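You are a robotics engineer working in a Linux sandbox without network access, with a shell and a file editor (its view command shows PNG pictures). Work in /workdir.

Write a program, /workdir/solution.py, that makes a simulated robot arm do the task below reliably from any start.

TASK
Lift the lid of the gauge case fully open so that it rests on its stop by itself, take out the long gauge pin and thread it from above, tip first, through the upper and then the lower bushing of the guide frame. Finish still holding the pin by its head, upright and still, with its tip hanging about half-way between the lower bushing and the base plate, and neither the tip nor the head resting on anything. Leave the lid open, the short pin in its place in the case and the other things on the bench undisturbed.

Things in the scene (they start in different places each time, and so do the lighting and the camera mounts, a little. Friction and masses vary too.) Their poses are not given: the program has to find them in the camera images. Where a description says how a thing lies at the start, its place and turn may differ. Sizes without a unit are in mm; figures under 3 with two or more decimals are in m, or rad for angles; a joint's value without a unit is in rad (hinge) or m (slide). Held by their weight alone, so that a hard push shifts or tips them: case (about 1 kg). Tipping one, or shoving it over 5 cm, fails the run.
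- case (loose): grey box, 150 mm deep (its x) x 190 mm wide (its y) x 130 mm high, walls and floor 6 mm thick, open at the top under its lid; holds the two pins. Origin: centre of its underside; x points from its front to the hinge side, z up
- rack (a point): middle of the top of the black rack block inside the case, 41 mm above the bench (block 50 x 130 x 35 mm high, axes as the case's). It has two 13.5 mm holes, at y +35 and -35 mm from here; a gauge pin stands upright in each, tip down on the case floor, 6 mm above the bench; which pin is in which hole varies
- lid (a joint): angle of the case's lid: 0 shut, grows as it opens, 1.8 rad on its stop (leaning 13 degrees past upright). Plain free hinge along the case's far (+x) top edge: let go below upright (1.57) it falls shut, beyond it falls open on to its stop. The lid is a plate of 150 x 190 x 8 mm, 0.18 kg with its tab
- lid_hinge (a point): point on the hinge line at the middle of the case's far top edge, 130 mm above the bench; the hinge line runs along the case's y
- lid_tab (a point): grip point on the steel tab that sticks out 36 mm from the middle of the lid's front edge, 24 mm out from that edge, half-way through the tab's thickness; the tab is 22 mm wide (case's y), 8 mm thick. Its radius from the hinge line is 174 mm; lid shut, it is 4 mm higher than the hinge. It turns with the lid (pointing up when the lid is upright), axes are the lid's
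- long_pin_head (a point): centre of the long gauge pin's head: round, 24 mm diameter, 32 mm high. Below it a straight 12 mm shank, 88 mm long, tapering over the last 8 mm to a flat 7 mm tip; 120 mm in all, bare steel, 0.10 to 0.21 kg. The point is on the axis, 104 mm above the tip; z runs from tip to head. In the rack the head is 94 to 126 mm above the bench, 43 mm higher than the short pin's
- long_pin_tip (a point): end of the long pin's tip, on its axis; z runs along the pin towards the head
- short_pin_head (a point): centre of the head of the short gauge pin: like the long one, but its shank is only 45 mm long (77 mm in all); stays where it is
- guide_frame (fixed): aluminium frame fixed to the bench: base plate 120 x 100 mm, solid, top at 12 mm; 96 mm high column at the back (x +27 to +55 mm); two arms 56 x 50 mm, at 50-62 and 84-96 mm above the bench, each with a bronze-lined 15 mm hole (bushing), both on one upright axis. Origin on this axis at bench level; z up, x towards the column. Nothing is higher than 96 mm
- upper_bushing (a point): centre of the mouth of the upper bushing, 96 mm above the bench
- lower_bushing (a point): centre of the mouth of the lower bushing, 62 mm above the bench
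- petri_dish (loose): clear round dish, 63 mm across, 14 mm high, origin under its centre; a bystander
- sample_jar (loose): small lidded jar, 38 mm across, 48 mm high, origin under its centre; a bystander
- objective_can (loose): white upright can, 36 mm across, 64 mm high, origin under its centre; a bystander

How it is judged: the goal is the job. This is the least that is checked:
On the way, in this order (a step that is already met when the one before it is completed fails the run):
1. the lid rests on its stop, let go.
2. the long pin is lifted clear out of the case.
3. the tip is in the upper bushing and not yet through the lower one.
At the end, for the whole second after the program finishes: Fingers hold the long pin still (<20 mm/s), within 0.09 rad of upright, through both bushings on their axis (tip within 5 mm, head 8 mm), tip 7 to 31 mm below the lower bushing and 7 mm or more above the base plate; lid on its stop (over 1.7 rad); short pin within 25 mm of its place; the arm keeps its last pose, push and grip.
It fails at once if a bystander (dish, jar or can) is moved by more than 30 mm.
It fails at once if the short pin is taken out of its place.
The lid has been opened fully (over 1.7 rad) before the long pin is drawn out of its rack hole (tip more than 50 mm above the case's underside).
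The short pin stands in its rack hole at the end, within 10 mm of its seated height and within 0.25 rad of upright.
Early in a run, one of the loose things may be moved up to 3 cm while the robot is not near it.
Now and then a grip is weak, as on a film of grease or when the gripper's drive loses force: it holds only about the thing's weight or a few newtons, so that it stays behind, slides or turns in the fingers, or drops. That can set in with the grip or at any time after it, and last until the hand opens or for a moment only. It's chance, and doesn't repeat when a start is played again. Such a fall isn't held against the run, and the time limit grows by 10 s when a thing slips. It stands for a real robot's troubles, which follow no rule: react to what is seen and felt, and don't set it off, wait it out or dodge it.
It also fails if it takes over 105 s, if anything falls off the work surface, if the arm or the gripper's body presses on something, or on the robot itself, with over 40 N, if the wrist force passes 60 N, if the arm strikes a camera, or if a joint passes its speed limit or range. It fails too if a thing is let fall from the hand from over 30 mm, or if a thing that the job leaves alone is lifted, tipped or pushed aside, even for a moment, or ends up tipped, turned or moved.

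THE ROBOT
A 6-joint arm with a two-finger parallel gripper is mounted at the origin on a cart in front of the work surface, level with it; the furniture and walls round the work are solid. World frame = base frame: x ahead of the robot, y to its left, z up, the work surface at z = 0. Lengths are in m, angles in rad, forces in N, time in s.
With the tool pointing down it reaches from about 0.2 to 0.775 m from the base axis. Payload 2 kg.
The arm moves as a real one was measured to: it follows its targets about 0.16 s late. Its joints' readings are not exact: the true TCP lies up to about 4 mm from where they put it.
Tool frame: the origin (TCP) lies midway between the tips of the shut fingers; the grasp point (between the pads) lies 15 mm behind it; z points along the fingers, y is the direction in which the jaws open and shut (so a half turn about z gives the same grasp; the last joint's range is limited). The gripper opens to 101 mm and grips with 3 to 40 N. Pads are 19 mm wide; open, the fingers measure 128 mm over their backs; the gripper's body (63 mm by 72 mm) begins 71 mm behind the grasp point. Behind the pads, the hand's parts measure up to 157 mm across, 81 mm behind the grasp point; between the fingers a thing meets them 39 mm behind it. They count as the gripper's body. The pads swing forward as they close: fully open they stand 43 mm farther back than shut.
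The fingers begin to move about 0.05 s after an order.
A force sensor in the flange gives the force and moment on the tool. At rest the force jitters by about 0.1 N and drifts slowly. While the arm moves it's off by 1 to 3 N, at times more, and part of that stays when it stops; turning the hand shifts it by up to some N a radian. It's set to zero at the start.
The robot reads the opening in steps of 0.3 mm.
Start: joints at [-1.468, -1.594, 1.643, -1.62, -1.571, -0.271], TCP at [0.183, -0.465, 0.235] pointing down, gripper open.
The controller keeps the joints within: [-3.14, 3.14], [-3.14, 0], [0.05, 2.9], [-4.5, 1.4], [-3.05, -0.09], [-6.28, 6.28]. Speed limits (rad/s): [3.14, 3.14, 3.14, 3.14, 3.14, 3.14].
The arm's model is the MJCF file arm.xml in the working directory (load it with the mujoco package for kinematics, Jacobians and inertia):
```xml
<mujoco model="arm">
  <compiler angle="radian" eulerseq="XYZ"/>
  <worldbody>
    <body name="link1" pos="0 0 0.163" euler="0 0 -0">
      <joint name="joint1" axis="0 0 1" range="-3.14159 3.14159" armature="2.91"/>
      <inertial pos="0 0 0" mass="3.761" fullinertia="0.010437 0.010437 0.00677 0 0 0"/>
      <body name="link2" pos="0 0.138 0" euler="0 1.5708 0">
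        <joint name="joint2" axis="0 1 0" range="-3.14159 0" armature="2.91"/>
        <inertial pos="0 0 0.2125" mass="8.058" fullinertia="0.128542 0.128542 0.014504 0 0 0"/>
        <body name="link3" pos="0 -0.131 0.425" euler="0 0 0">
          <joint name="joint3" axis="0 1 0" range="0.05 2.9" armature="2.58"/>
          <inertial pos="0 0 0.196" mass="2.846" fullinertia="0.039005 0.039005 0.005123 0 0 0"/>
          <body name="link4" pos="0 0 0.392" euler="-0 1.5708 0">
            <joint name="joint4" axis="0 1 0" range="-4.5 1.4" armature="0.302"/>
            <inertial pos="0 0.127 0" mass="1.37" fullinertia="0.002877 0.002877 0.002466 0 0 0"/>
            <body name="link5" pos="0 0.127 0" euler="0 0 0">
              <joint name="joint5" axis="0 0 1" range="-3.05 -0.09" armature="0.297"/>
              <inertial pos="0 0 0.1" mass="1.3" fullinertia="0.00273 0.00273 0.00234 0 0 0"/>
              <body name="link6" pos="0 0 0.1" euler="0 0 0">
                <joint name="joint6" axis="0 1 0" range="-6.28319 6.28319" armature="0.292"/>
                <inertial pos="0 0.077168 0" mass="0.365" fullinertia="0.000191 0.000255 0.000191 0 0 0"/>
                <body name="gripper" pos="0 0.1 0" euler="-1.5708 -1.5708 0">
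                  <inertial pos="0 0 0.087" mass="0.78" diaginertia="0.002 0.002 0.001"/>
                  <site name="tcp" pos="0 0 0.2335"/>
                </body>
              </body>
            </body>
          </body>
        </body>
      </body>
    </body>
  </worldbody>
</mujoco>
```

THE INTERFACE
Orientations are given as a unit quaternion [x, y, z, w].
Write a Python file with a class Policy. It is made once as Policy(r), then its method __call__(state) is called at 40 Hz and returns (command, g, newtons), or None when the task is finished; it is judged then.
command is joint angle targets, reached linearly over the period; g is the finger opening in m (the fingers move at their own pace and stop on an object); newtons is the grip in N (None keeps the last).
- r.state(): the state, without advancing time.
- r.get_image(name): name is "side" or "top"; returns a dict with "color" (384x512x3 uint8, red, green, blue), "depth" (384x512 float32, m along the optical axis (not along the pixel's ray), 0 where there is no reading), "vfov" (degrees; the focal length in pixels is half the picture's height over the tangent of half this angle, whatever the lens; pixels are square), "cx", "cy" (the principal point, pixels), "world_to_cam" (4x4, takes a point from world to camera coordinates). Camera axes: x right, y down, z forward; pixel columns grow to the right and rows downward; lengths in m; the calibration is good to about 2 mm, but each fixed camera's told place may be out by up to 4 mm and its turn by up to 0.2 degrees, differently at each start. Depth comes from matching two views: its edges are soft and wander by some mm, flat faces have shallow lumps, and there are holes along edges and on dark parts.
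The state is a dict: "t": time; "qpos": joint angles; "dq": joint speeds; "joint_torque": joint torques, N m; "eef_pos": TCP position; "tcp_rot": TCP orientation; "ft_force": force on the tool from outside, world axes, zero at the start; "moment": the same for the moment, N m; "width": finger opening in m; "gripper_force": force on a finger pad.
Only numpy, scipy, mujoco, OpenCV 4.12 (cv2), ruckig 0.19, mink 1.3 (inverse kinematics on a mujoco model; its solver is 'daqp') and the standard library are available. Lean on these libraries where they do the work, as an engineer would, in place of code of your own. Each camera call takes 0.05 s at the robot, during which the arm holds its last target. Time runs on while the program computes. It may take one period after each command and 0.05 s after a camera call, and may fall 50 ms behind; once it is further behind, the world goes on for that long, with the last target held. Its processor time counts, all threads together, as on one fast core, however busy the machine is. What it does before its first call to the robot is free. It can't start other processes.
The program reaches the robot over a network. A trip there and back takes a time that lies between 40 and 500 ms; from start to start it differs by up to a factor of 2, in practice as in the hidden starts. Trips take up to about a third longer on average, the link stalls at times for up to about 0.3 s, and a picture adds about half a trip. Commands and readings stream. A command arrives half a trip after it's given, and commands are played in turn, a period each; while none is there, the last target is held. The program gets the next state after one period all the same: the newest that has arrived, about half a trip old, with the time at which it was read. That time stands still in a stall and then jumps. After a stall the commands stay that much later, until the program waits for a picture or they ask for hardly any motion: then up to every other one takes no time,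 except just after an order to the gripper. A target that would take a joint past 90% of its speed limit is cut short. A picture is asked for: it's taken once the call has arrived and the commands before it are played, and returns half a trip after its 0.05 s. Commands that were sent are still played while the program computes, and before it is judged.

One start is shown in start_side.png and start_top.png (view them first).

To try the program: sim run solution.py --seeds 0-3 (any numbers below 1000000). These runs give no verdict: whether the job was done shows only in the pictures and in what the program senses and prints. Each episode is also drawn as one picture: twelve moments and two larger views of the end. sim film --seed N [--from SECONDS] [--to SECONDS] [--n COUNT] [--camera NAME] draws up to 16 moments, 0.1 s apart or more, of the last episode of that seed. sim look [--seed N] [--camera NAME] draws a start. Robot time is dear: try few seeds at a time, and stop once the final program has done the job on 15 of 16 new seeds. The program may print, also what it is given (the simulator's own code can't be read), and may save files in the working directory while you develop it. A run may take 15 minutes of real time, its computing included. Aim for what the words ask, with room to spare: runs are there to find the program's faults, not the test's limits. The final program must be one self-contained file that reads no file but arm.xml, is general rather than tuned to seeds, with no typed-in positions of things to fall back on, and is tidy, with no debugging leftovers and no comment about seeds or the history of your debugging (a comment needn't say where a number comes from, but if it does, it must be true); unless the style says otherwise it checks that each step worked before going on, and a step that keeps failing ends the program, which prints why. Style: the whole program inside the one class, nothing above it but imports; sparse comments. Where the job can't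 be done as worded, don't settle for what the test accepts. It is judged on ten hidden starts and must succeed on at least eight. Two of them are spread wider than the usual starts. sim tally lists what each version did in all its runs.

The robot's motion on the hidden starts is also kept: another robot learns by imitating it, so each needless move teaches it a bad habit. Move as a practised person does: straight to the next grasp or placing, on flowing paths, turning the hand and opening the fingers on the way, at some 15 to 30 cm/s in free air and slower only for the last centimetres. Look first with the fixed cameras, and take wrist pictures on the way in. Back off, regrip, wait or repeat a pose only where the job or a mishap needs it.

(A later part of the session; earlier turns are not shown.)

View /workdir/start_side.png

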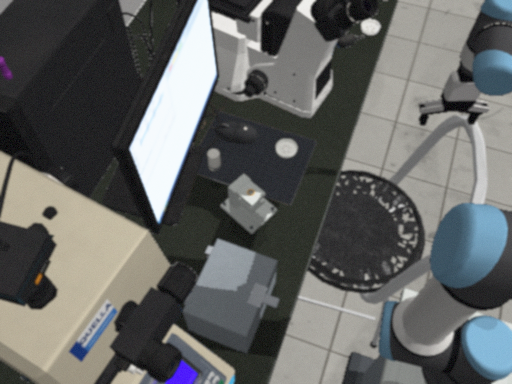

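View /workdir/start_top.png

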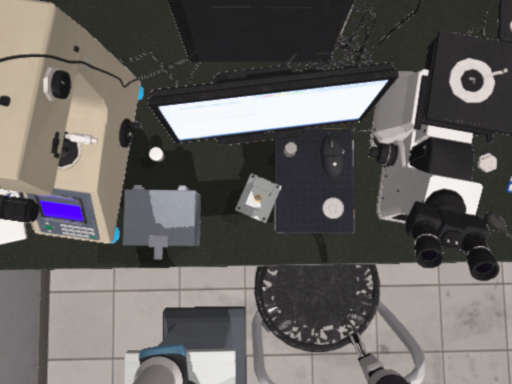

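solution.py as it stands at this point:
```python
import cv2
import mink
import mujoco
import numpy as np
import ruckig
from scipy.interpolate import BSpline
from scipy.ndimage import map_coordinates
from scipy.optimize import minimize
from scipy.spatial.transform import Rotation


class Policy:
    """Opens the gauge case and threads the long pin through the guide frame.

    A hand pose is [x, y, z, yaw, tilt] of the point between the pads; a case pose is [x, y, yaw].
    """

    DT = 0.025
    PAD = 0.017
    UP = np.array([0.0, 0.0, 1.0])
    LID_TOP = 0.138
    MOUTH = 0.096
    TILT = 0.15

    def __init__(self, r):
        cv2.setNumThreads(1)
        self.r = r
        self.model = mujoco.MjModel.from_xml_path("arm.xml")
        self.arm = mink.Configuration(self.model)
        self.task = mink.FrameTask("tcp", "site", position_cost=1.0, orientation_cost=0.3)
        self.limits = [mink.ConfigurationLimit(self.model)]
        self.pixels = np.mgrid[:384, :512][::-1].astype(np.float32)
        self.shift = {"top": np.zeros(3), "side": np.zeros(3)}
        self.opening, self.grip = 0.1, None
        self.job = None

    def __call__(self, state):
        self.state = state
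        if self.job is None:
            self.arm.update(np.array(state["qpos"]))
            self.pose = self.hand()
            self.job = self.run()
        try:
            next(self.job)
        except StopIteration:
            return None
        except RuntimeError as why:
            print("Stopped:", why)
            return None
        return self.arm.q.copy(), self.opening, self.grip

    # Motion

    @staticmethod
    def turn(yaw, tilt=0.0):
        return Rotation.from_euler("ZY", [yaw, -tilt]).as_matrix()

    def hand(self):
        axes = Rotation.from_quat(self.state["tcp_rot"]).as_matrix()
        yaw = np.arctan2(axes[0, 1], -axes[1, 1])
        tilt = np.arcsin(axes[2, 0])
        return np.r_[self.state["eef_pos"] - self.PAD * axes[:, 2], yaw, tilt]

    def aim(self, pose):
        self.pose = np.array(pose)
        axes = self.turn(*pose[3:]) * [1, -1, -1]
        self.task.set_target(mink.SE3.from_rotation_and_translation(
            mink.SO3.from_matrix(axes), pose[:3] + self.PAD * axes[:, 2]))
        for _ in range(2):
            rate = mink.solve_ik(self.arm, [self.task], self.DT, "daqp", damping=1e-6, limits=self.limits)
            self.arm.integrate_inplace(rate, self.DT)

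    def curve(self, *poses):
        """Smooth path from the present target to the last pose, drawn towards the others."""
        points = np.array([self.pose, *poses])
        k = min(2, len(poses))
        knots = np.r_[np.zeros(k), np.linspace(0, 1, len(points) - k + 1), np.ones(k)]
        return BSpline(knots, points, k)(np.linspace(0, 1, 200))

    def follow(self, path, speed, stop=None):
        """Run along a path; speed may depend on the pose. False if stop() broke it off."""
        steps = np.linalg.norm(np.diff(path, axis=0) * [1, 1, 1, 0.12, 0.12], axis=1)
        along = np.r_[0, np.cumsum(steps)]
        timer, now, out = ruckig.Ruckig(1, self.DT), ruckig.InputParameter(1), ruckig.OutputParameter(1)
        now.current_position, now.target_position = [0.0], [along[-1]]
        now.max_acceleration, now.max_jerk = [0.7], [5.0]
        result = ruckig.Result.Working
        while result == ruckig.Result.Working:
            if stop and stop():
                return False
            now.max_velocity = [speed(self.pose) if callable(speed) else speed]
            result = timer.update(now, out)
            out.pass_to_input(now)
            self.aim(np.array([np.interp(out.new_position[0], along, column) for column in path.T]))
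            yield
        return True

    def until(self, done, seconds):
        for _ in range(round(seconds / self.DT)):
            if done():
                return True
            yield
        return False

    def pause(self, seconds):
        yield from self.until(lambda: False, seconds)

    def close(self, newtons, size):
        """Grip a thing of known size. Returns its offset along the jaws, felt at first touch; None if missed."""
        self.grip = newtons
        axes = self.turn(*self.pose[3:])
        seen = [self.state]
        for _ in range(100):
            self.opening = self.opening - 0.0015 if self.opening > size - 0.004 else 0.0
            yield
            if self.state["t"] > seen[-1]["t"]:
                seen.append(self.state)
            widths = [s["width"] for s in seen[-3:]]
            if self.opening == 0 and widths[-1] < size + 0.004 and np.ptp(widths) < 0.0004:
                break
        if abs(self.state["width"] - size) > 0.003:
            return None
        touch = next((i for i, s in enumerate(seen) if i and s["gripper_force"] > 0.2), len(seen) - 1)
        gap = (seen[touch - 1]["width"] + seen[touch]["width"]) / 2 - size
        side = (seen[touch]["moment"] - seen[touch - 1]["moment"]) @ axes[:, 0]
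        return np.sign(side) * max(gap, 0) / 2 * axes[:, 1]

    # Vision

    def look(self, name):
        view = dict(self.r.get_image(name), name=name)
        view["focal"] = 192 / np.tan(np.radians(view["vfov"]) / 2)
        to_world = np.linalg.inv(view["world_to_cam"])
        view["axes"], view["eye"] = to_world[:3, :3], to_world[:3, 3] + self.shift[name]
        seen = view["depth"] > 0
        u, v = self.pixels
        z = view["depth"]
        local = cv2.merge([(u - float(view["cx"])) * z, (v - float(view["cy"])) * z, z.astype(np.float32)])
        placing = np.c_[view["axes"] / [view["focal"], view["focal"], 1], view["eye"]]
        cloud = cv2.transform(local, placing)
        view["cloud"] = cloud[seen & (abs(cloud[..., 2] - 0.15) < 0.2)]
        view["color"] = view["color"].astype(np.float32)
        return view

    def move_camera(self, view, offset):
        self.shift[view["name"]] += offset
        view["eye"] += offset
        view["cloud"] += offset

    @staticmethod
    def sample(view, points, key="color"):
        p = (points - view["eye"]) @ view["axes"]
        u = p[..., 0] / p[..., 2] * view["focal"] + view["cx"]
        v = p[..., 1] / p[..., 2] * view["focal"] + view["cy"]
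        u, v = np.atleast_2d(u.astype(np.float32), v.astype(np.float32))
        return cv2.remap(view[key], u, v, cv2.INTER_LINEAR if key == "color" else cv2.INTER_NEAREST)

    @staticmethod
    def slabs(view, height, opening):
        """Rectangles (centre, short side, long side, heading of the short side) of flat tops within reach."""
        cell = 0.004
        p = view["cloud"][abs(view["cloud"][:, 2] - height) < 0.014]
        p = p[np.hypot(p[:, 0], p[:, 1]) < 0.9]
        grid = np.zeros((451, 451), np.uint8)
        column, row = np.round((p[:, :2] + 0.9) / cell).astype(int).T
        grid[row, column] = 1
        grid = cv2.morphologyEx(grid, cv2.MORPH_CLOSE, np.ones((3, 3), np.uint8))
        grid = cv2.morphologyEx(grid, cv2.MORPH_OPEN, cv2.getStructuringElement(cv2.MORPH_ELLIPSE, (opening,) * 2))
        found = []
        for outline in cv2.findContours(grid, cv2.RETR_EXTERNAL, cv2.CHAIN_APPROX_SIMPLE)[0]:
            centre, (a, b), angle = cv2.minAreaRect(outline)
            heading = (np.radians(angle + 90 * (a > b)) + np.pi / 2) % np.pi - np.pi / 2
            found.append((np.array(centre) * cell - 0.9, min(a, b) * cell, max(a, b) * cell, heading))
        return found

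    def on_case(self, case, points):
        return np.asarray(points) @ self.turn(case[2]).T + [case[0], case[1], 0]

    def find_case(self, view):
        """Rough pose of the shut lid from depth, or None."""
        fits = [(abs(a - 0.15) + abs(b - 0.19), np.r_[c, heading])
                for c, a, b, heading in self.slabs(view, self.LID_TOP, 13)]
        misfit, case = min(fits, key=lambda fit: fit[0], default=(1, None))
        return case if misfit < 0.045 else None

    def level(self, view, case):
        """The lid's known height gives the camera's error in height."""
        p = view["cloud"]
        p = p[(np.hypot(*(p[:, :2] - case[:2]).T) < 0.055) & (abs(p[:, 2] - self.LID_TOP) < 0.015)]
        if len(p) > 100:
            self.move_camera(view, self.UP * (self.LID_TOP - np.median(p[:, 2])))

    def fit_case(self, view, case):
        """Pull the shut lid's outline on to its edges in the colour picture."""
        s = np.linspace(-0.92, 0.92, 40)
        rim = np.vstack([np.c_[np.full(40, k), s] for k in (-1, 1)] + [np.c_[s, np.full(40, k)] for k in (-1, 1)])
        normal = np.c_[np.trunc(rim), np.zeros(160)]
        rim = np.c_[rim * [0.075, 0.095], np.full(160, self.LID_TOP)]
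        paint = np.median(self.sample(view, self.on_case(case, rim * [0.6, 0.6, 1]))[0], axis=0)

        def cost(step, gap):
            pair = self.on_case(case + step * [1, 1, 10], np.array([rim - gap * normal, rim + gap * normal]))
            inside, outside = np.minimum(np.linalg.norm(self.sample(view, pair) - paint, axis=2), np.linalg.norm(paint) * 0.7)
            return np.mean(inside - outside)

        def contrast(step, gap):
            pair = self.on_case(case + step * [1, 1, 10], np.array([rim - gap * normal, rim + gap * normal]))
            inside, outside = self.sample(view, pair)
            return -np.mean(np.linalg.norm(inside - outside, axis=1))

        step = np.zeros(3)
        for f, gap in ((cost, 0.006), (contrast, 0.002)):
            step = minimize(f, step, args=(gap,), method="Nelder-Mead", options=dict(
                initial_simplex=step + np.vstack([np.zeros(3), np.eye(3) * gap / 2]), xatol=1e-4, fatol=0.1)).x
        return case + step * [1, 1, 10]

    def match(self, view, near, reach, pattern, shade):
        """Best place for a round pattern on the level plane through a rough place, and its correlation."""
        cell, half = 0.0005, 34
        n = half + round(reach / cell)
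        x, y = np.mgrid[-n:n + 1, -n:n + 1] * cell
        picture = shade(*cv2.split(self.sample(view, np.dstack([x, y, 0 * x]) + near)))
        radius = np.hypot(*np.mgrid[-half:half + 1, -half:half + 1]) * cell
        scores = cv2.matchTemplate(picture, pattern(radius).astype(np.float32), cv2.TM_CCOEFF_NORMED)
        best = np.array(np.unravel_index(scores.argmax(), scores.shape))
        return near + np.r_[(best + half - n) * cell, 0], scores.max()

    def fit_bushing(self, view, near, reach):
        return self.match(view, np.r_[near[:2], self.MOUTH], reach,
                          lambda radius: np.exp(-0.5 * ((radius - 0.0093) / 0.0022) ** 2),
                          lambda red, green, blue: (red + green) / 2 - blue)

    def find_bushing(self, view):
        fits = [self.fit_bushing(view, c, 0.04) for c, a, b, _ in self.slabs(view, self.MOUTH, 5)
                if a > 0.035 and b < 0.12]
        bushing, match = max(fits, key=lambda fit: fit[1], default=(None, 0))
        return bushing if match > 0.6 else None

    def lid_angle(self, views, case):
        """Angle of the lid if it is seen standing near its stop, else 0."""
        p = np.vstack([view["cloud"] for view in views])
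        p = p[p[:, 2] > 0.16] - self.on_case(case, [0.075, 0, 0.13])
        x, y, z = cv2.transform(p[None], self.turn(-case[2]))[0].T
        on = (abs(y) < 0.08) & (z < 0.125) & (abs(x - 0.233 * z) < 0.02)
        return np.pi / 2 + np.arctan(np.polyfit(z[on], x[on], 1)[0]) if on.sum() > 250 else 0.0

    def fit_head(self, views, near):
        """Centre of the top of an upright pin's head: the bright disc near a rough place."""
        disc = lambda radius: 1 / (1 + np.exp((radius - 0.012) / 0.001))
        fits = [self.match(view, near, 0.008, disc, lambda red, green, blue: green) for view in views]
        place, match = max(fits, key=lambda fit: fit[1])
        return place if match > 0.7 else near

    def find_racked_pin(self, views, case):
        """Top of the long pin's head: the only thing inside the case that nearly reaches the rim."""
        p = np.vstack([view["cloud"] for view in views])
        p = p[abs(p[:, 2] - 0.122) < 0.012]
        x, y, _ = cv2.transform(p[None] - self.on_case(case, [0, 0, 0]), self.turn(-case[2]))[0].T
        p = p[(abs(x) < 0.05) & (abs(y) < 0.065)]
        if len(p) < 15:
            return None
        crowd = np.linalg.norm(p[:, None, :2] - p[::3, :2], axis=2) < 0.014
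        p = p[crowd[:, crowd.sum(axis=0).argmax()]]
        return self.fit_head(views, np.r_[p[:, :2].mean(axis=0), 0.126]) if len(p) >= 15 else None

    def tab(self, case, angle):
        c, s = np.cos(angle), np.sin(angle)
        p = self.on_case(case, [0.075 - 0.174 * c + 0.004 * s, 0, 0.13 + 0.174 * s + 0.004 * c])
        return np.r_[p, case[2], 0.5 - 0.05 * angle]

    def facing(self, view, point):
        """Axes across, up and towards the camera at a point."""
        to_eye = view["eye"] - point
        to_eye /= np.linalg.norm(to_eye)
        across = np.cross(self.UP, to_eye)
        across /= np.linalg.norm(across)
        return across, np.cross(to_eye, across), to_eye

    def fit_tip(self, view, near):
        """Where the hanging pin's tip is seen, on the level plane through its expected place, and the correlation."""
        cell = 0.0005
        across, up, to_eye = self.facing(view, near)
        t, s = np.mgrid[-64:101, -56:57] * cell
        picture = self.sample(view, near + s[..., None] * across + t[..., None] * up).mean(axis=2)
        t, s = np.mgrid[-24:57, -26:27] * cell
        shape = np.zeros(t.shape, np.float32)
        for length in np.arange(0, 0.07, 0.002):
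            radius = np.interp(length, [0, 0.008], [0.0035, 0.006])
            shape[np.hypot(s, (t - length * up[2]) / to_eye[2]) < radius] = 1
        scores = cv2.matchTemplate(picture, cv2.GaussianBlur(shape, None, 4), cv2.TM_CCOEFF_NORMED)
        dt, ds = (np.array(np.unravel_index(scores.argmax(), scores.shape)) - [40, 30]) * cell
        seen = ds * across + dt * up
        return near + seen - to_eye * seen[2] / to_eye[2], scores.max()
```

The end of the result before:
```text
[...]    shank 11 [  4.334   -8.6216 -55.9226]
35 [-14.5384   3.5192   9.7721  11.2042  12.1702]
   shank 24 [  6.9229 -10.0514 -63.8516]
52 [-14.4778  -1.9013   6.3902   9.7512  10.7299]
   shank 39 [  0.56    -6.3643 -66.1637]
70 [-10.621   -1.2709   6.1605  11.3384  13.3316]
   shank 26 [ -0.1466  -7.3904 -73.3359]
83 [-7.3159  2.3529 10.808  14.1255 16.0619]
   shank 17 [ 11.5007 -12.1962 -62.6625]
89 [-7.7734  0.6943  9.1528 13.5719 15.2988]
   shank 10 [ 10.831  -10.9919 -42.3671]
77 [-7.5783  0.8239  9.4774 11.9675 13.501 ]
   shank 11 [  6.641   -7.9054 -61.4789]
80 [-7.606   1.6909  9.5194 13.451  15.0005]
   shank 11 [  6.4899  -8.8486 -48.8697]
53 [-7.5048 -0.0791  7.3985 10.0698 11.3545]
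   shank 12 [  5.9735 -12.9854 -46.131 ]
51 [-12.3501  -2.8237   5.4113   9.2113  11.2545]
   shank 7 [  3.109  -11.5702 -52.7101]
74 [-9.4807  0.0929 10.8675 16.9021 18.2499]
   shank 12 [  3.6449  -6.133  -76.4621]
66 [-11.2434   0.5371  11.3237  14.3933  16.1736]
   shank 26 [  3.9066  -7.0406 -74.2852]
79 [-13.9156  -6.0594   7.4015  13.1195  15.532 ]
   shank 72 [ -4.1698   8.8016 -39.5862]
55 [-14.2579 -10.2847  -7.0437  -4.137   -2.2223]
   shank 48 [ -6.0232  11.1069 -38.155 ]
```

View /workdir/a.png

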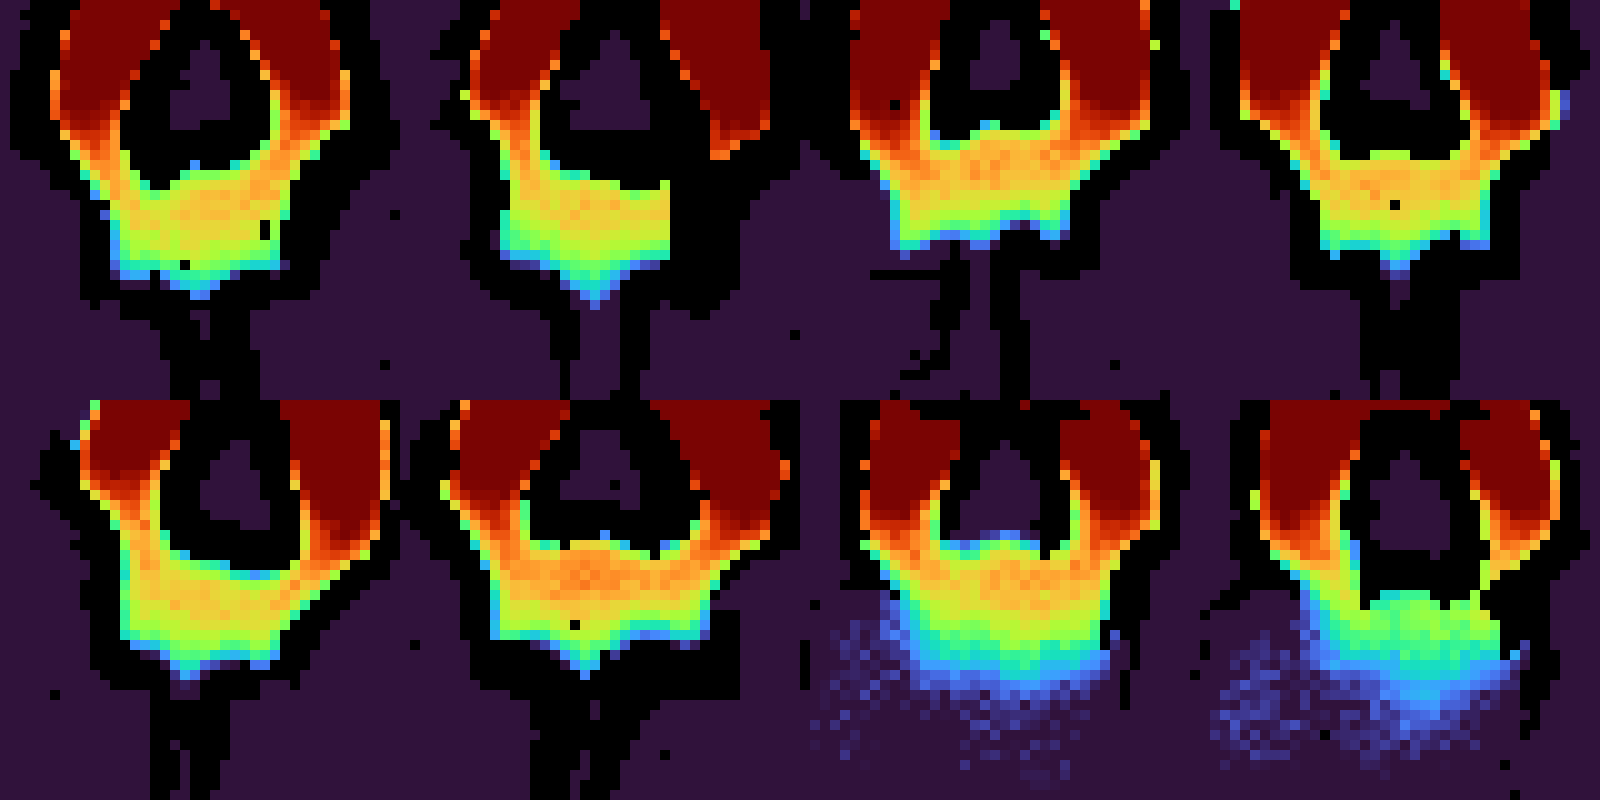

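```bash
cd /workdir; cat > solution.py <<'E'
import cv2
import mink
import mujoco
import numpy as np
import ruckig
from scipy.interpolate import BSpline
from scipy.optimize import minimize
from scipy.spatial.transform import Rotation


class Policy:
    """Opens the gauge case and threads the long pin through the guide frame.

    A hand pose is [x, y, z, yaw, tilt] of the point between the pads; a case pose is [x, y, yaw].
    The steps are generators that yield once per control period.
    """

    DT = 0.025
    UP = np.array([0.0, 0.0, 1.0])
    RISE = np.array([0.0, 0.0, 1.0, 0.0, 0.0])
    PAD = 0.017  # pads behind the TCP when holding the tab or the head
    OPEN = 0.046
    TAB_GRIP = 5.0  # light, so that the tab pivots between the pads
    PIN_GRIP = 12.0  # a blocked pin slides in the pads before the wrist is overloaded
    LID_TOP = 0.138
    MOUTH = 0.096
    BASE = 0.012
    RACK_FLOOR = 0.006
    PIN = 0.120
    TIP_GOAL = 0.031

    def __init__(self, r):
        cv2.setNumThreads(1)
        self.r = r
        model = mujoco.MjModel.from_xml_path("arm.xml")
        self.arm = mink.Configuration(model)
        self.task = mink.FrameTask("tcp", "site", position_cost=1.0, orientation_cost=0.3)
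        self.limits = [mink.ConfigurationLimit(model)]
        self.pixels = np.mgrid[:384, :512][::-1].astype(np.float32)
        self.shift = {"top": np.zeros(3), "side": np.zeros(3)}
        self.opening, self.grip = self.OPEN, None
        self.job = None

    def __call__(self, state):
        self.state = state
        if self.job is None:
            self.arm.update(np.array(state["qpos"]))
            self.pose = self.hand()
            self.job = self.run()
        try:
            next(self.job)
        except StopIteration:
            return None
        except RuntimeError as why:
            print("Stopped:", why)
            return None
        return self.arm.q.copy(), self.opening, self.grip

    # The job

    def run(self):
        self.survey()
        head = yield from self.open_lid()
        for _ in range(5):
            if (yield from self.take_pin(head)) and (yield from self.thread()) and (yield from self.hold()):
                print("Done: the pin hangs through both bushings.")
                return
            print("The pin is not in the fingers; looking for it.")
            head = yield from self.find_lost_pin()
        raise RuntimeError("the pin keeps slipping from the fingers")

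    def survey(self):
        top, side = self.look("top"), self.look("side")
        self.case = self.find_case(top)
        self.level(top)
        self.level(side)
        from_top = self.find_bushing(top)
        from_side, match = self.fit_bushing(side, from_top, 0.018)
        if match < 0.5:
            raise RuntimeError("the side camera does not see the upper bushing")
        self.bushing = (from_top + from_side) / 2
        self.move_camera(top, self.bushing - from_top)
        self.move_camera(side, self.bushing - from_side)
        self.backdrop = side

    def open_lid(self):
        """Swing the lid on to its stop and return the top of the long pin's head."""
        for attempt in range(4):
            back = np.r_[self.turn(*self.tab(0)[3:])[:, 2], 0, 0]
            via = [] if attempt else [self.tab(0) + 0.11 * back]
            yield from self.follow(self.curve(*via, self.tab(0) + 0.05 * back), 0.28)
            top = self.look("top")
            self.case = self.fit_case(top, self.find_case(top))
            yield from self.follow(self.curve(self.tab(0)), 0.1)
            offset = yield from self.close(self.TAB_GRIP, 0.022)
            if offset is not None:
                self.move_world(offset)
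                arc = np.array([self.tab(angle) for angle in np.linspace(0, 1.76, 100)])
                arc[:30, :3] -= np.linspace(1, 0, 30)[:, None] * offset
                yield from self.follow(arc, 0.18, lambda: self.state["width"] < 0.016)
            yield from self.release()
            views = [self.look("top"), self.look("side")]
            if self.lid_angle(views) > 1.68:
                head = self.find_racked_pin(views)
                return head if head is not None else (yield from self.find_lost_pin())
            print("The lid is not on its stop; taking the tab again.")
        raise RuntimeError("the lid does not stay open")

    def take_pin(self, head):
        """Grip the standing pin whose head's top is at head."""
        self.in_frame = np.linalg.norm((head - self.bushing)[:2]) < 0.01
        self.hang = self.PIN - (0.010 if self.in_frame else 0.016)
        yaw = self.carry_yaw() if self.in_frame else self.case[2]
        grasp = np.r_[head - (self.PIN - self.hang) * self.UP, yaw, 0]
        height = self.pose[2] - grasp[2]
        via = [grasp + share * height * self.RISE for share in (0.9, 0.3)] if height > 0.03 else []
        yield from self.follow(self.curve(*via, grasp), lambda pose: np.interp(
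            pose[2] - grasp[2], [0.03, 0.1], [0.07, 0.25]))
        return (yield from self.close(self.PIN_GRIP, 0.0235)) is not None

    def thread(self):
        """Carry the pin to the frame and lower it through the bushings. False if it is lost."""
        if self.in_frame:
            return True
        spots = self.viewing_spots()
        via = self.way_out(spots[0])
        nudges = [0, 0, 0.003, -0.003]
        while spots and nudges:
            goal = np.r_[spots[0] + self.hang * self.UP, self.carry_yaw(), 0]
            if not (yield from self.follow(self.curve(*via, goal), lambda pose: np.interp(
                    pose[2] - self.hang, [0.03, 0.09], [0.1, 0.25]), self.lost)):
                return False
            via = []
            yield from self.pause(0.2)
            side = self.look("side")
            yield
            if self.lost():
                return False
            self.hang += self.slide(side) or 0
            tip, match = self.fit_tip(side, self.pose[:3] - self.hang * self.UP)
            if match < 0.7:
                spots.pop(0)
                continue
            aim = self.bushing + nudges.pop(0) * np.cross(self.facing(side, tip)[0], self.UP)
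            if (yield from self.lower(self.pose + np.r_[aim - tip, 0, 0])):
                return True
            if self.lost():
                return False
            print("The tip met resistance; aiming again.")
            clear = np.r_[self.pose[:2], self.MOUTH + self.hang + 0.05, self.pose[3:]]
            via = [self.pose + 0.8 * (clear - self.pose), clear]
        raise RuntimeError("the tip does not enter the bushings" if spots else "the pin's tip cannot be seen")

    def lower(self, entry):
        """Go down through entry, the pose with the tip in the mouth of the upper bushing."""
        unloaded = self.state["ft_force"][2]
        path = self.curve(entry + 0.6 * (self.pose[2] - entry[2]) * self.RISE, entry + 0.01 * self.RISE,
                          entry - (self.MOUTH - self.TIP_GOAL) * self.RISE)
        through = yield from self.follow(path, lambda pose: np.interp(
            pose[2] - entry[2], [-0.02, -0.008, 0.012, 0.07], [0.05, 0.015, 0.015, 0.16]),
            lambda: self.lost() or self.state["ft_force"][2] > unloaded + 8)
        if not through and abs(self.pose[2] - entry[2]) < 0.015:
            self.hang = self.pose[2] + 0.002 - self.MOUTH
        return through

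    def hold(self):
        """Bring the tip to its height and check that the pin stays put in the fingers."""
        goal = np.r_[self.pose[:2], self.TIP_GOAL + self.hang, self.pose[3:]]
        if abs(goal[2] - self.pose[2]) > 0.001:
            yield from self.follow(self.curve(goal), 0.05, self.lost)
        yield from self.pause(0.3)
        slide = self.slide(self.look("side"))
        yield
        if self.lost() or slide is None:
            return False
        if slide == 0 and self.state["gripper_force"] > 0.4 * self.PIN_GRIP:
            return True
        seat = min(self.BASE + self.hang + slide + 0.003 - self.pose[2], 0)
        yield from self.follow(self.curve(self.pose + seat * self.RISE), 0.04)
        return False

    def find_lost_pin(self):
        yield from self.release()
        for height in (0.0, 0.26, 0.32):
            if self.pose[2] < height:
                yield from self.follow(self.curve(self.pose + (height - self.pose[2]) * self.RISE), 0.2)
            views = [self.look("top"), self.look("side")]
            top = self.head_height(views[1], self.bushing + 0.036 * self.UP)
            if top is not None and abs(top - self.BASE - self.PIN) < 0.008:
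                over = np.linalg.norm(self.pose[:2] - self.bushing[:2]) < 0.008
                return np.r_[(self.pose if over else self.bushing)[:2], self.BASE + self.PIN]
            head = self.find_racked_pin(views) if self.pose[2] > 0.2 else None
            if head is not None:
                return head
        raise RuntimeError("the long pin stands neither in the rack nor in the frame")

    def lost(self):
        return self.state["width"] < 0.018

    # Places and paths

    @staticmethod
    def turn(yaw, tilt=0.0):
        return Rotation.from_euler("ZY", [yaw, -tilt]).as_matrix()

    def on_case(self, points, case=None):
        x, y, yaw = self.case if case is None else case
        return np.asarray(points) @ self.turn(yaw).T + [x, y, 0]

    def in_case(self, points):
        local = np.atleast_2d(points) - self.on_case([0, 0, 0])
        return np.einsum("ij,jk->ik", local, self.turn(self.case[2]))

    def tab(self, angle):
        c, s = np.cos(angle), np.sin(angle)
        place = self.on_case([0.075 - 0.174 * c + 0.004 * s, 0, 0.13 + 0.174 * s + 0.004 * c])
        return np.r_[place, self.case[2], 0.5 - 0.05 * angle]

    def carry_yaw(self):
        """Jaws across the side camera's line of sight, so that it sees the whole pin."""
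        x, y, _ = self.backdrop["eye"] - self.bushing
        return np.arctan2(y, x)

    def way_out(self, spot):
        """Straight up out of the rack, then past the open lid."""
        start, end = self.in_case([self.pose[:3], spot])
        share = np.clip((0.13 - start[1] * np.sign(end[1])) / abs(end[1] - start[1]), 0.4, 0.8)
        side = start + share * (end - start)
        side = self.on_case([min(side[0], 0.0), side[1], max(end[2], 0.18) + self.hang])
        yaw = self.pose[3] + share * (self.carry_yaw() - self.pose[3])
        return [self.pose + 0.05 * self.RISE, self.pose + 0.17 * self.RISE, np.r_[side, yaw, 0]]

    def viewing_spots(self):
        """Places for the tip above the bushing, best first: near, and seen against a plain dark ground."""
        across, up, _ = self.facing(self.backdrop, self.bushing)
        t, s = np.mgrid[-0.02:0.036:0.002, -0.02:0.021:0.002]
        patch = s[..., None] * across + t[..., None] * up

        def cost(spot):
            ground = self.sample(self.backdrop, spot + patch).mean(axis=2)
            away = spot - self.bushing
            return away[2] + 2 * np.linalg.norm(away[:2]) + 0.005 * max(np.percentile(ground, 99) - 65, 0)

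        spots = [self.bushing + height * self.UP + aside * across
                 for height in (0.08, 0.1, 0.12, 0.14) for aside in (-0.04, -0.02, 0, 0.02, 0.04)]
        return sorted(spots, key=cost)[:4]

    def curve(self, *poses):
        """Smooth path from the present target to the last pose, drawn towards the others."""
        points = np.array([self.pose, *poses])
        k = min(2, len(poses))
        knots = np.r_[np.zeros(k), np.linspace(0, 1, len(points) - k + 1), np.ones(k)]
        return BSpline(knots, points, k)(np.linspace(0, 1, 200))

    # Motion

    def hand(self):
        axes = Rotation.from_quat(self.state["tcp_rot"]).as_matrix()
        yaw, tilt = np.arctan2(axes[0, 1], -axes[1, 1]), np.arcsin(axes[2, 0])
        return np.r_[self.state["eef_pos"] - self.PAD * axes[:, 2], yaw, tilt]

    def aim(self, pose):
        self.pose = pose
        axes = self.turn(*pose[3:]) * [1, -1, -1]
        self.task.set_target(mink.SE3.from_rotation_and_translation(
            mink.SO3.from_matrix(axes), pose[:3] + self.PAD * axes[:, 2]))
        for _ in range(2):
            rate = mink.solve_ik(self.arm, [self.task], self.DT, "daqp", damping=1e-6, limits=self.limits)
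            self.arm.integrate_inplace(rate, self.DT)

    def follow(self, path, speed, stop=None):
        """Run along a path; speed may depend on the pose. False if stop() broke it off."""
        steps = np.linalg.norm(np.diff(path, axis=0) * [1, 1, 1, 0.12, 0.12], axis=1)
        along = np.r_[0, np.cumsum(steps)]
        timer, now, out = ruckig.Ruckig(1, self.DT), ruckig.InputParameter(1), ruckig.OutputParameter(1)
        now.current_position, now.target_position = [0.0], [along[-1]]
        now.max_acceleration, now.max_jerk = [0.7], [8.0]
        result, stopped = ruckig.Result.Working, False
        while result == ruckig.Result.Working:
            if stop and not stopped and stop():
                stopped = True
                now.control_interface = ruckig.ControlInterface.Velocity
                now.max_acceleration, now.max_jerk = [2.0], [40.0]
            now.max_velocity = [speed(self.pose) if callable(speed) else speed]
            result = timer.update(now, out)
            out.pass_to_input(now)
            self.aim(np.array([np.interp(out.new_position[0], along, column) for column in path.T]))
            yield
        return not stopped

    def pause(self, seconds):
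        for _ in range(round(seconds / self.DT)):
            yield

    def release(self):
        self.opening = self.OPEN
        yield from self.pause(0.3)

    def close(self, newtons, size):
        """Grip a thing of known size. Returns its offset along the jaws, felt at first touch; None if missed."""
        self.grip = newtons
        seen = [self.state]
        for _ in range(80):
            self.opening = self.opening - 0.0018 if self.opening > size - 0.004 else 0.0
            yield
            if self.state["t"] > seen[-1]["t"]:
                seen.append(self.state)
            widths = [s["width"] for s in seen[-3:]]
            if widths[-1] < size + 0.003 and np.ptp(widths) < 0.0004:
                break
        self.opening = 0.0
        if abs(self.state["width"] - size) > 0.003:
            return None
        axes = self.turn(*self.pose[3:])
        touch = next((i for i, s in enumerate(seen) if i and s["gripper_force"] > 0.2), -1)
        side = np.sign((seen[touch]["moment"] - seen[touch - 1]["moment"]) @ axes[:, 0])
        return side * max(seen[touch]["width"] + 0.0009 - size, 0) / 2 * axes[:, 1]

    # Vision

    def look(self, name):
        view = dict(self.r.get_image(name), name=name)
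        view["color"] = view["color"].astype(np.float32)
        view["focal"] = focal = 192 / np.tan(np.radians(view["vfov"]) / 2)
        to_world = np.linalg.inv(view["world_to_cam"])
        view["axes"], view["eye"] = to_world[:3, :3], to_world[:3, 3] + self.shift[name]
        (u, v), z = self.pixels, view["depth"].astype(np.float32)
        local = cv2.merge([(u - float(view["cx"])) * z, (v - float(view["cy"])) * z, z])
        cloud = cv2.transform(local, np.c_[view["axes"] / [focal, focal, 1], view["eye"]])
        view["cloud"] = cloud[(z > 0) & (cloud[..., 2] > 0.07) & (cloud[..., 2] < 0.4)]
        return view

    def move_camera(self, view, offset):
        self.shift[view["name"]] += offset
        view["eye"] += offset
        view["cloud"] += offset

    def move_world(self, offset):
        """Bring all that the cameras tell into line with where the arm has felt the tab."""
        self.move_camera(self.backdrop, offset)
        self.shift["top"] += offset
        self.bushing += offset
        self.case[:2] += offset[:2]

    def level(self, view):
        """The shut lid's known height gives the camera's error in height."""
        p = view["cloud"]
        z = p[(np.hypot(*(p[:, :2] - self.case[:2]).T) < 0.06) & (abs(p[:, 2] - self.LID_TOP) < 0.015), 2]
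        if len(z) > 100:
            self.move_camera(view, self.UP * (self.LID_TOP - np.median(z)))

    @staticmethod
    def sample(view, points):
        x, y, z = cv2.split(cv2.transform(points - view["eye"], view["axes"].T).astype(np.float32))
        u, v = x / z * view["focal"] + view["cx"], y / z * view["focal"] + view["cy"]
        return cv2.remap(view["color"], u.astype(np.float32), v.astype(np.float32), cv2.INTER_LINEAR)

    def facing(self, view, point):
        """Axes across, up and towards the camera at a point."""
        to_eye = (view["eye"] - point) / np.linalg.norm(view["eye"] - point)
        across = np.cross(self.UP, to_eye) / np.hypot(*to_eye[:2])
        return across, np.cross(to_eye, across), to_eye

    @staticmethod
    def slabs(view, height, thinnest):
        """Rectangles (centre, short side, long side, heading of the short side) of flat tops within reach."""
        cell, reach = 0.004, 0.9
        p = view["cloud"]
        p = p[(abs(p[:, 2] - height) < 0.016) & (np.hypot(p[:, 0], p[:, 1]) < reach)]
        grid = np.zeros((round(2 * reach / cell) + 1,) * 2, np.uint8)
        column, row = np.round((p[:, :2] + reach) / cell).astype(int).T
        grid[row, column] = 1
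        grid = cv2.morphologyEx(grid, cv2.MORPH_CLOSE, np.ones((3, 3), np.uint8))
        disc = cv2.getStructuringElement(cv2.MORPH_ELLIPSE, (round(thinnest / cell),) * 2)
        grid = cv2.morphologyEx(grid, cv2.MORPH_OPEN, disc)
        found = []
        for outline in cv2.findContours(grid, cv2.RETR_EXTERNAL, cv2.CHAIN_APPROX_SIMPLE)[0]:
            centre, (a, b), angle = cv2.minAreaRect(outline)
            heading = (np.radians(angle + 90 * (a > b)) + np.pi / 2) % np.pi - np.pi / 2
            found.append((np.array(centre) * cell - reach, min(a, b) * cell, max(a, b) * cell, heading))
        return found

    def find_case(self, view):
        fits = [(abs(a - 0.15) + abs(b - 0.19), np.r_[centre, heading])
                for centre, a, b, heading in self.slabs(view, self.LID_TOP, 0.052)]
        misfit, case = min(fits, key=lambda fit: fit[0], default=(1, None))
        if misfit > 0.05:
            raise RuntimeError("the shut case is not seen")
        return case

    def fit_case(self, view, case):
        """Pull the shut lid's outline on to its edges in the colour picture."""
        s = np.linspace(-0.92, 0.92, 40)
        rim = np.vstack([np.c_[np.full(40, k), s] for k in (-1, 1)] + [np.c_[s, np.full(40, k)] for k in (-1, 1)])
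        normal = np.c_[np.trunc(rim), np.zeros(160)]
        rim = np.c_[rim * [0.075, 0.095], np.full(160, self.LID_TOP)]
        paint = np.median(self.sample(view, self.on_case([rim * [0.6, 0.6, 1]], case))[0], axis=0)

        def edges(step, gap):
            return self.sample(view, self.on_case([rim - gap * normal, rim + gap * normal], case + step * [1, 1, 10]))

        def coarse(step, gap):
            unlike = np.minimum(np.linalg.norm(edges(step, gap) - paint, axis=2), 0.7 * np.linalg.norm(paint))
            return np.mean(unlike[0] - unlike[1])

        def fine(step, gap):
            return -np.mean(np.linalg.norm(np.subtract(*edges(step, gap)), axis=1))

        step = np.zeros(3)
        for cost, gap in ((coarse, 0.006), (fine, 0.002)):
            simplex = step + np.vstack([np.zeros(3), np.eye(3) * gap / 2])
            step = minimize(cost, step, args=(gap,), method="Nelder-Mead",
                            options=dict(initial_simplex=simplex, xatol=2e-4, fatol=0.5)).x
        return case + step * [1, 1, 10]

    def match_round(self, view, near, reach, pattern, shade):
        """Best place for a round pattern on the level plane through a rough place, and its correlation."""
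        cell, half = 0.0005, 34
        n = half + round(reach / cell)
        x, y = np.mgrid[-n:n + 1, -n:n + 1] * cell
        picture = shade(*cv2.split(self.sample(view, np.dstack([x, y, 0 * x]) + near)))
        radius = np.hypot(*np.mgrid[-half:half + 1, -half:half + 1]) * cell
        scores = cv2.matchTemplate(picture, pattern(radius).astype(np.float32), cv2.TM_CCOEFF_NORMED)
        best = np.array(np.unravel_index(scores.argmax(), scores.shape))
        return near + np.r_[(best + half - n) * cell, 0], scores.max()

    def fit_bushing(self, view, near, reach):
        return self.match_round(view, np.r_[near[:2], self.MOUTH], reach,
                                lambda radius: np.exp(-0.5 * ((radius - 0.0093) / 0.0022) ** 2),
                                lambda red, green, blue: (red + green) / 2 - blue)

    def find_bushing(self, view):
        fits = [self.fit_bushing(view, centre, 0.04) for centre, a, b, _ in self.slabs(view, self.MOUTH, 0.02)
                if a > 0.035 and b < 0.12]
        bushing, match = max(fits, key=lambda fit: fit[1], default=(None, 0))
        if match < 0.55:
            raise RuntimeError("the guide frame is not seen")
        return bushing

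    def lid_angle(self, views):
        """Angle of the lid if it is seen standing near its stop, else 0."""
        x, y, z = (self.in_case(np.vstack([view["cloud"] for view in views])) - [0.075, 0, 0.13]).T
        on = (abs(y) < 0.08) & (z > 0.03) & (z < 0.125) & (abs(x - 0.233 * z) < 0.02)
        return np.pi / 2 + np.arctan(np.polyfit(z[on], x[on], 1)[0]) if on.sum() > 200 else 0.0

    def find_racked_pin(self, views):
        """Top of the long pin's head, the only thing in the case that nearly reaches the rim; or None."""
        height = self.RACK_FLOOR + self.PIN
        p = np.vstack([view["cloud"] for view in views])
        p = p[abs(p[:, 2] - height + 0.004) < 0.012]
        x, y, _ = self.in_case(p).T
        p = p[(abs(x) < 0.045) & (abs(abs(y) - 0.035) < 0.027), :2]
        if len(p) < 15:
            return None
        crowd = np.linalg.norm(p[:, None] - p[::3], axis=2) < 0.014
        p = p[crowd[:, crowd.sum(axis=0).argmax()]]
        near = np.r_[p.mean(axis=0), height]
        fits = [self.match_round(view, near, 0.008, lambda radius: 1 / (1 + np.exp((radius - 0.012) / 0.001)),
                                 lambda red, green, blue: green) for view in views]
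        head, match = max(fits, key=lambda fit: fit[1])
        return None if len(p) < 15 else head if match > 0.7 else near

    def head_height(self, view, near):
        """Height of the top of the head near a place, from depth; or None."""
        across = self.facing(view, near)[0]
        p = view["cloud"][np.linalg.norm(view["cloud"] - near, axis=1) < 0.05] - near
        on = (abs(p @ across) < 0.007) & (np.hypot(p[:, 0], p[:, 1]) < 0.016) & (abs(p[:, 2] + 0.006) < 0.024)
        return near[2] + np.percentile(p[on, 2], 85) + 0.002 if on.sum() >= 10 else None

    def slide(self, view):
        """How far the pin has slid down in the fingers: 0 if not clearly, None if its head is not seen."""
        expected = self.pose[:3] + (self.PIN - self.hang) * self.UP
        height = self.head_height(view, expected)
        if height is None:
            return None
        return expected[2] - height if abs(expected[2] - height) > 0.0065 else 0

    def fit_tip(self, view, near):
        """Where the hanging pin's tip is, on the level plane through its expected place, and the correlation."""
        cell = 0.0005
        across, up, to_eye = self.facing(view, near)
        t, s = np.mgrid[-48:81, -48:49] * cell
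        picture = self.sample(view, near + s[..., None] * across + t[..., None] * up).mean(axis=2)
        t, s = np.mgrid[-20:53, -24:25] * cell
        shape = np.zeros(t.shape, np.float32)
        for length in np.arange(0, 0.07, 0.002):
            radius = np.interp(length, [0, 0.008], [0.0035, 0.006])
            shape[np.hypot(s, (t - length * up[2]) / to_eye[2]) < radius] = 1
        scores = cv2.matchTemplate(picture, cv2.GaussianBlur(shape, None, 4), cv2.TM_CCOEFF_NORMED)
        dt, ds = (np.array(np.unravel_index(scores.argmax(), scores.shape)) - [28, 24]) * cell
        seen = ds * across + dt * up
        return near + seen - to_eye * seen[2] / to_eye[2], scores.max()
E
cat > devmid.py <<'E'

import numpy as _np
_np.set_printoptions(precision=1,suppress=True,linewidth=200)
P0=Policy
class Policy(P0):
    def close(s,n,z):
        o=yield from super().close(n,z); print(f"{s.state['t']:.1f} close",None if o is None else o*1e3,round(s.state['width']*1e3,1),round(s.state['gripper_force'],1)); return o
    def fit_tip(s,v,n):
        t,m=super().fit_tip(v,n); print(f"{s.state['t']:.1f} tip",(t-n)*1e3,round(float(m),2),'spot',(n-s.bushing)*1e3); return t,m
    def head_height(s,v,n):
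        h=super().head_height(v,n); print('  head dz',None if h is None else round((h-n[2])*1e3,1)); return h
    def lid_angle(s,v):
        a=super().lid_angle(v); print('lid %.2f'%a,'case',s.case*1e3,'B',s.bushing[:2]*1e3); return a
    def lower(s,e):
        s.M0=s.state['moment']; s.F0=s.state['ft_force']
        o=yield from super().lower(e); return o
    def hold(s):
        o=yield from super().hold()
        print('hold',o,'dM/0.3',(s.state['moment']-s.M0)/.3,'dF',s.state['ft_force']-s.F0)
        if o and PROBE:
            f=s.pose.copy(); f[2]=.096+s.hang-.016; yield from s.follow(s.curve(f),.05); yield from s.pause(.4)
            A=s.turn(f[3]); out=[]
            for ax in (0,1):
                res=[]
                for sg in (1,-1):
                    d=np.r_[A[:,ax]*sg,0,0]; at=[]
                    def hit():
                        at.append((s.hand()-f)[:3]@A[:,ax]); return (s.state['moment']-s.M0)@np.cross(-s.UP,-d[:3])>.25
                    yield from s.follow(s.curve(f+.006*d),.003,hit); res.append(at[-1])
                    yield from s.follow(s.curve(f),.03); yield from s.pause(.4)
                out.append(np.array(res)*1e3)
            print('walls along',out[0],'across',out[1],'=> centre',np.mean(out,axis=1))
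        return o
E
cat > mk.sh <<'E'
(cat solution.py; echo "TAG='$1'; PROBE=${2:-0}"; cat devmid.py ${3:-/dev/null} devtail.py) > dev.py
E
sh mk.sh e3 1; sim run dev.py --seeds 1-5
```

```text
seed 1: ran (28.14 s)
  peaks (forces smoothed over 0.04 s; joint_speed as a share of its limit): {'wrist_N': 7.58, 'joint_speed': 0.49}
  printed:
    4.7 close [ 0.2 -3.1 -0. ] 21.9 6.9
    lid 1.81 case [519.6  26.3  76.8] B [ 491.2 -262.8]
    10.3 close [-0.4  5.6  0. ] 24.0 10.5
      head dz -1.8
    13.5 tip [-1.1  2.2  0. ] 0.98 spot [  0.   0. 100.]
      head dz -2.6
    hold True dM/0.3 [ 0.1 -0.   0. ] dF [-0.6 -0.6 -0.3]
    walls along [ 4.7 -0.8] across [ 1.4 -1.5] => centre [ 1.9 -0. ]
    Done: the pin hangs through both bushings.
    log logs/e3_21681.pkl
seed 2: ran (35.51 s)
  peaks (forces smoothed over 0.04 s; joint_speed as a share of its limit): {'wrist_N': 6.12, 'joint_speed': 0.61}
  printed:
    5.2 close [-1.  -6.1  0. ] 22.2 6.1
    lid 1.80 case [ 552.2   30.4 -161.8] B [ 551.8 -166.6]
    11.0 close [-0.1 -0.8 -0. ] 23.5 10.7
    The pin is not in the fingers; looking for it.
      head dz None
    15.4 close [-0.2 -1.2 -0. ] 24.6 10.4
      head dz -0.3
    18.6 tip [12.5 -5.8  0. ] 0.98 spot [  0.   0. 140.]
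      head dz 1.5
    hold True dM/0.3 [ 2.8 -6.1  0.1] dF [5.  1.3 2.3]
    walls along [ 4.9 -4.6] across [-0.1 -4.5] => centre [ 0.1 -2.3]
    Done: the pin hangs through both bushings.
    log logs/e3_20271.pkl
seed 3: ran (28.31 s)
  peaks (forces smoothed over 0.04 s; joint_speed as a share of its limit): {'wrist_N': 5.48, 'joint_speed': 0.58}
  printed:
    4.9 close [-0.2  1.6  0. ] 21.9 6.9
    lid 1.80 case [572.6 -23.6 105.8] B [ 615.1 -232.3]
    10.8 close [-0.   0.4  0. ] 23.5 10.8
      head dz -2.0
    13.8 tip [1.6 1.3 0. ] 0.98 spot [-36.  -17.4  80. ]
      head dz -3.7
    hold True dM/0.3 [-0.  -0.1  0. ] dF [ 1.4 -0.8  0.6]
    walls along [ 2.9 -0.9] across [ 1.3 -1.7] => centre [ 1.  -0.2]
    Done: the pin hangs through both bushings.
    log logs/e3_21136.pkl
seed 4: ran (28.11 s)
  peaks (forces smoothed over 0.04 s; joint_speed as a share of its limit): {'wrist_N': 6.64, 'joint_speed': 0.53}
  printed:
    4.9 close [-0.2 -1.  -0. ] 21.9 7.1
    lid 1.81 case [ 575.   -52.3 -170.2] B [ 527.8 -352.5]
    10.5 close [-0.1 -0.6 -0. ] 23.5 10.9
      head dz -1.5
    13.8 tip [-0.6  2.4  0. ] 0.98 spot [-19.3  -5.4  80. ]
      head dz -1.9
    hold True dM/0.3 [-0.1 -0.1 -0. ] dF [ 0.3 -1.7  0.4]
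    walls along [ 3.2 -1.2] across [ 1.4 -1.8] => centre [ 1.  -0.2]
    Done: the pin hangs through both bushings.
    log logs/e3_21130.pkl
seed 5: ran (29.83 s)
  peaks (forces smoothed over 0.04 s; joint_speed as a share of its limit): {'wrist_N': 6.39, 'joint_speed': 0.54}
  printed:
    5.4 close [-0.1 -2.1 -0. ] 21.9 6.9
    lid 1.80 case [535.5  22.6 -50.9] B [ 479.  -265.3]
    11.3 close [-0.1 -1.1 -0. ] 23.8 10.4
      head dz 1.2
    14.5 tip [2.9 0.6 0. ] 0.98 spot [  0.   0. 100.]
      head dz 2.1
    hold True dM/0.3 [-0.1  0.1 -0. ] dF [-0.1 -0.4  0.5]
    walls along [ 2.6 -2.2] across [ 1.4 -2.2] => centre [ 0.2 -0.4]
    Done: the pin hangs through both bushings.
    log logs/e3_21223.pkl
seed 1 drawn, picture: /workdir/pics/film_20_1.png
seed 2 drawn, picture: /workdir/pics/film_20_2.png
seed 3 drawn, picture: /workdir/pics/film_20_3.png
seed 4 drawn, picture: /workdir/pics/film_20_4.png
seed 5 drawn, picture: /workdir/pics/film_20_5.png
5 run
```

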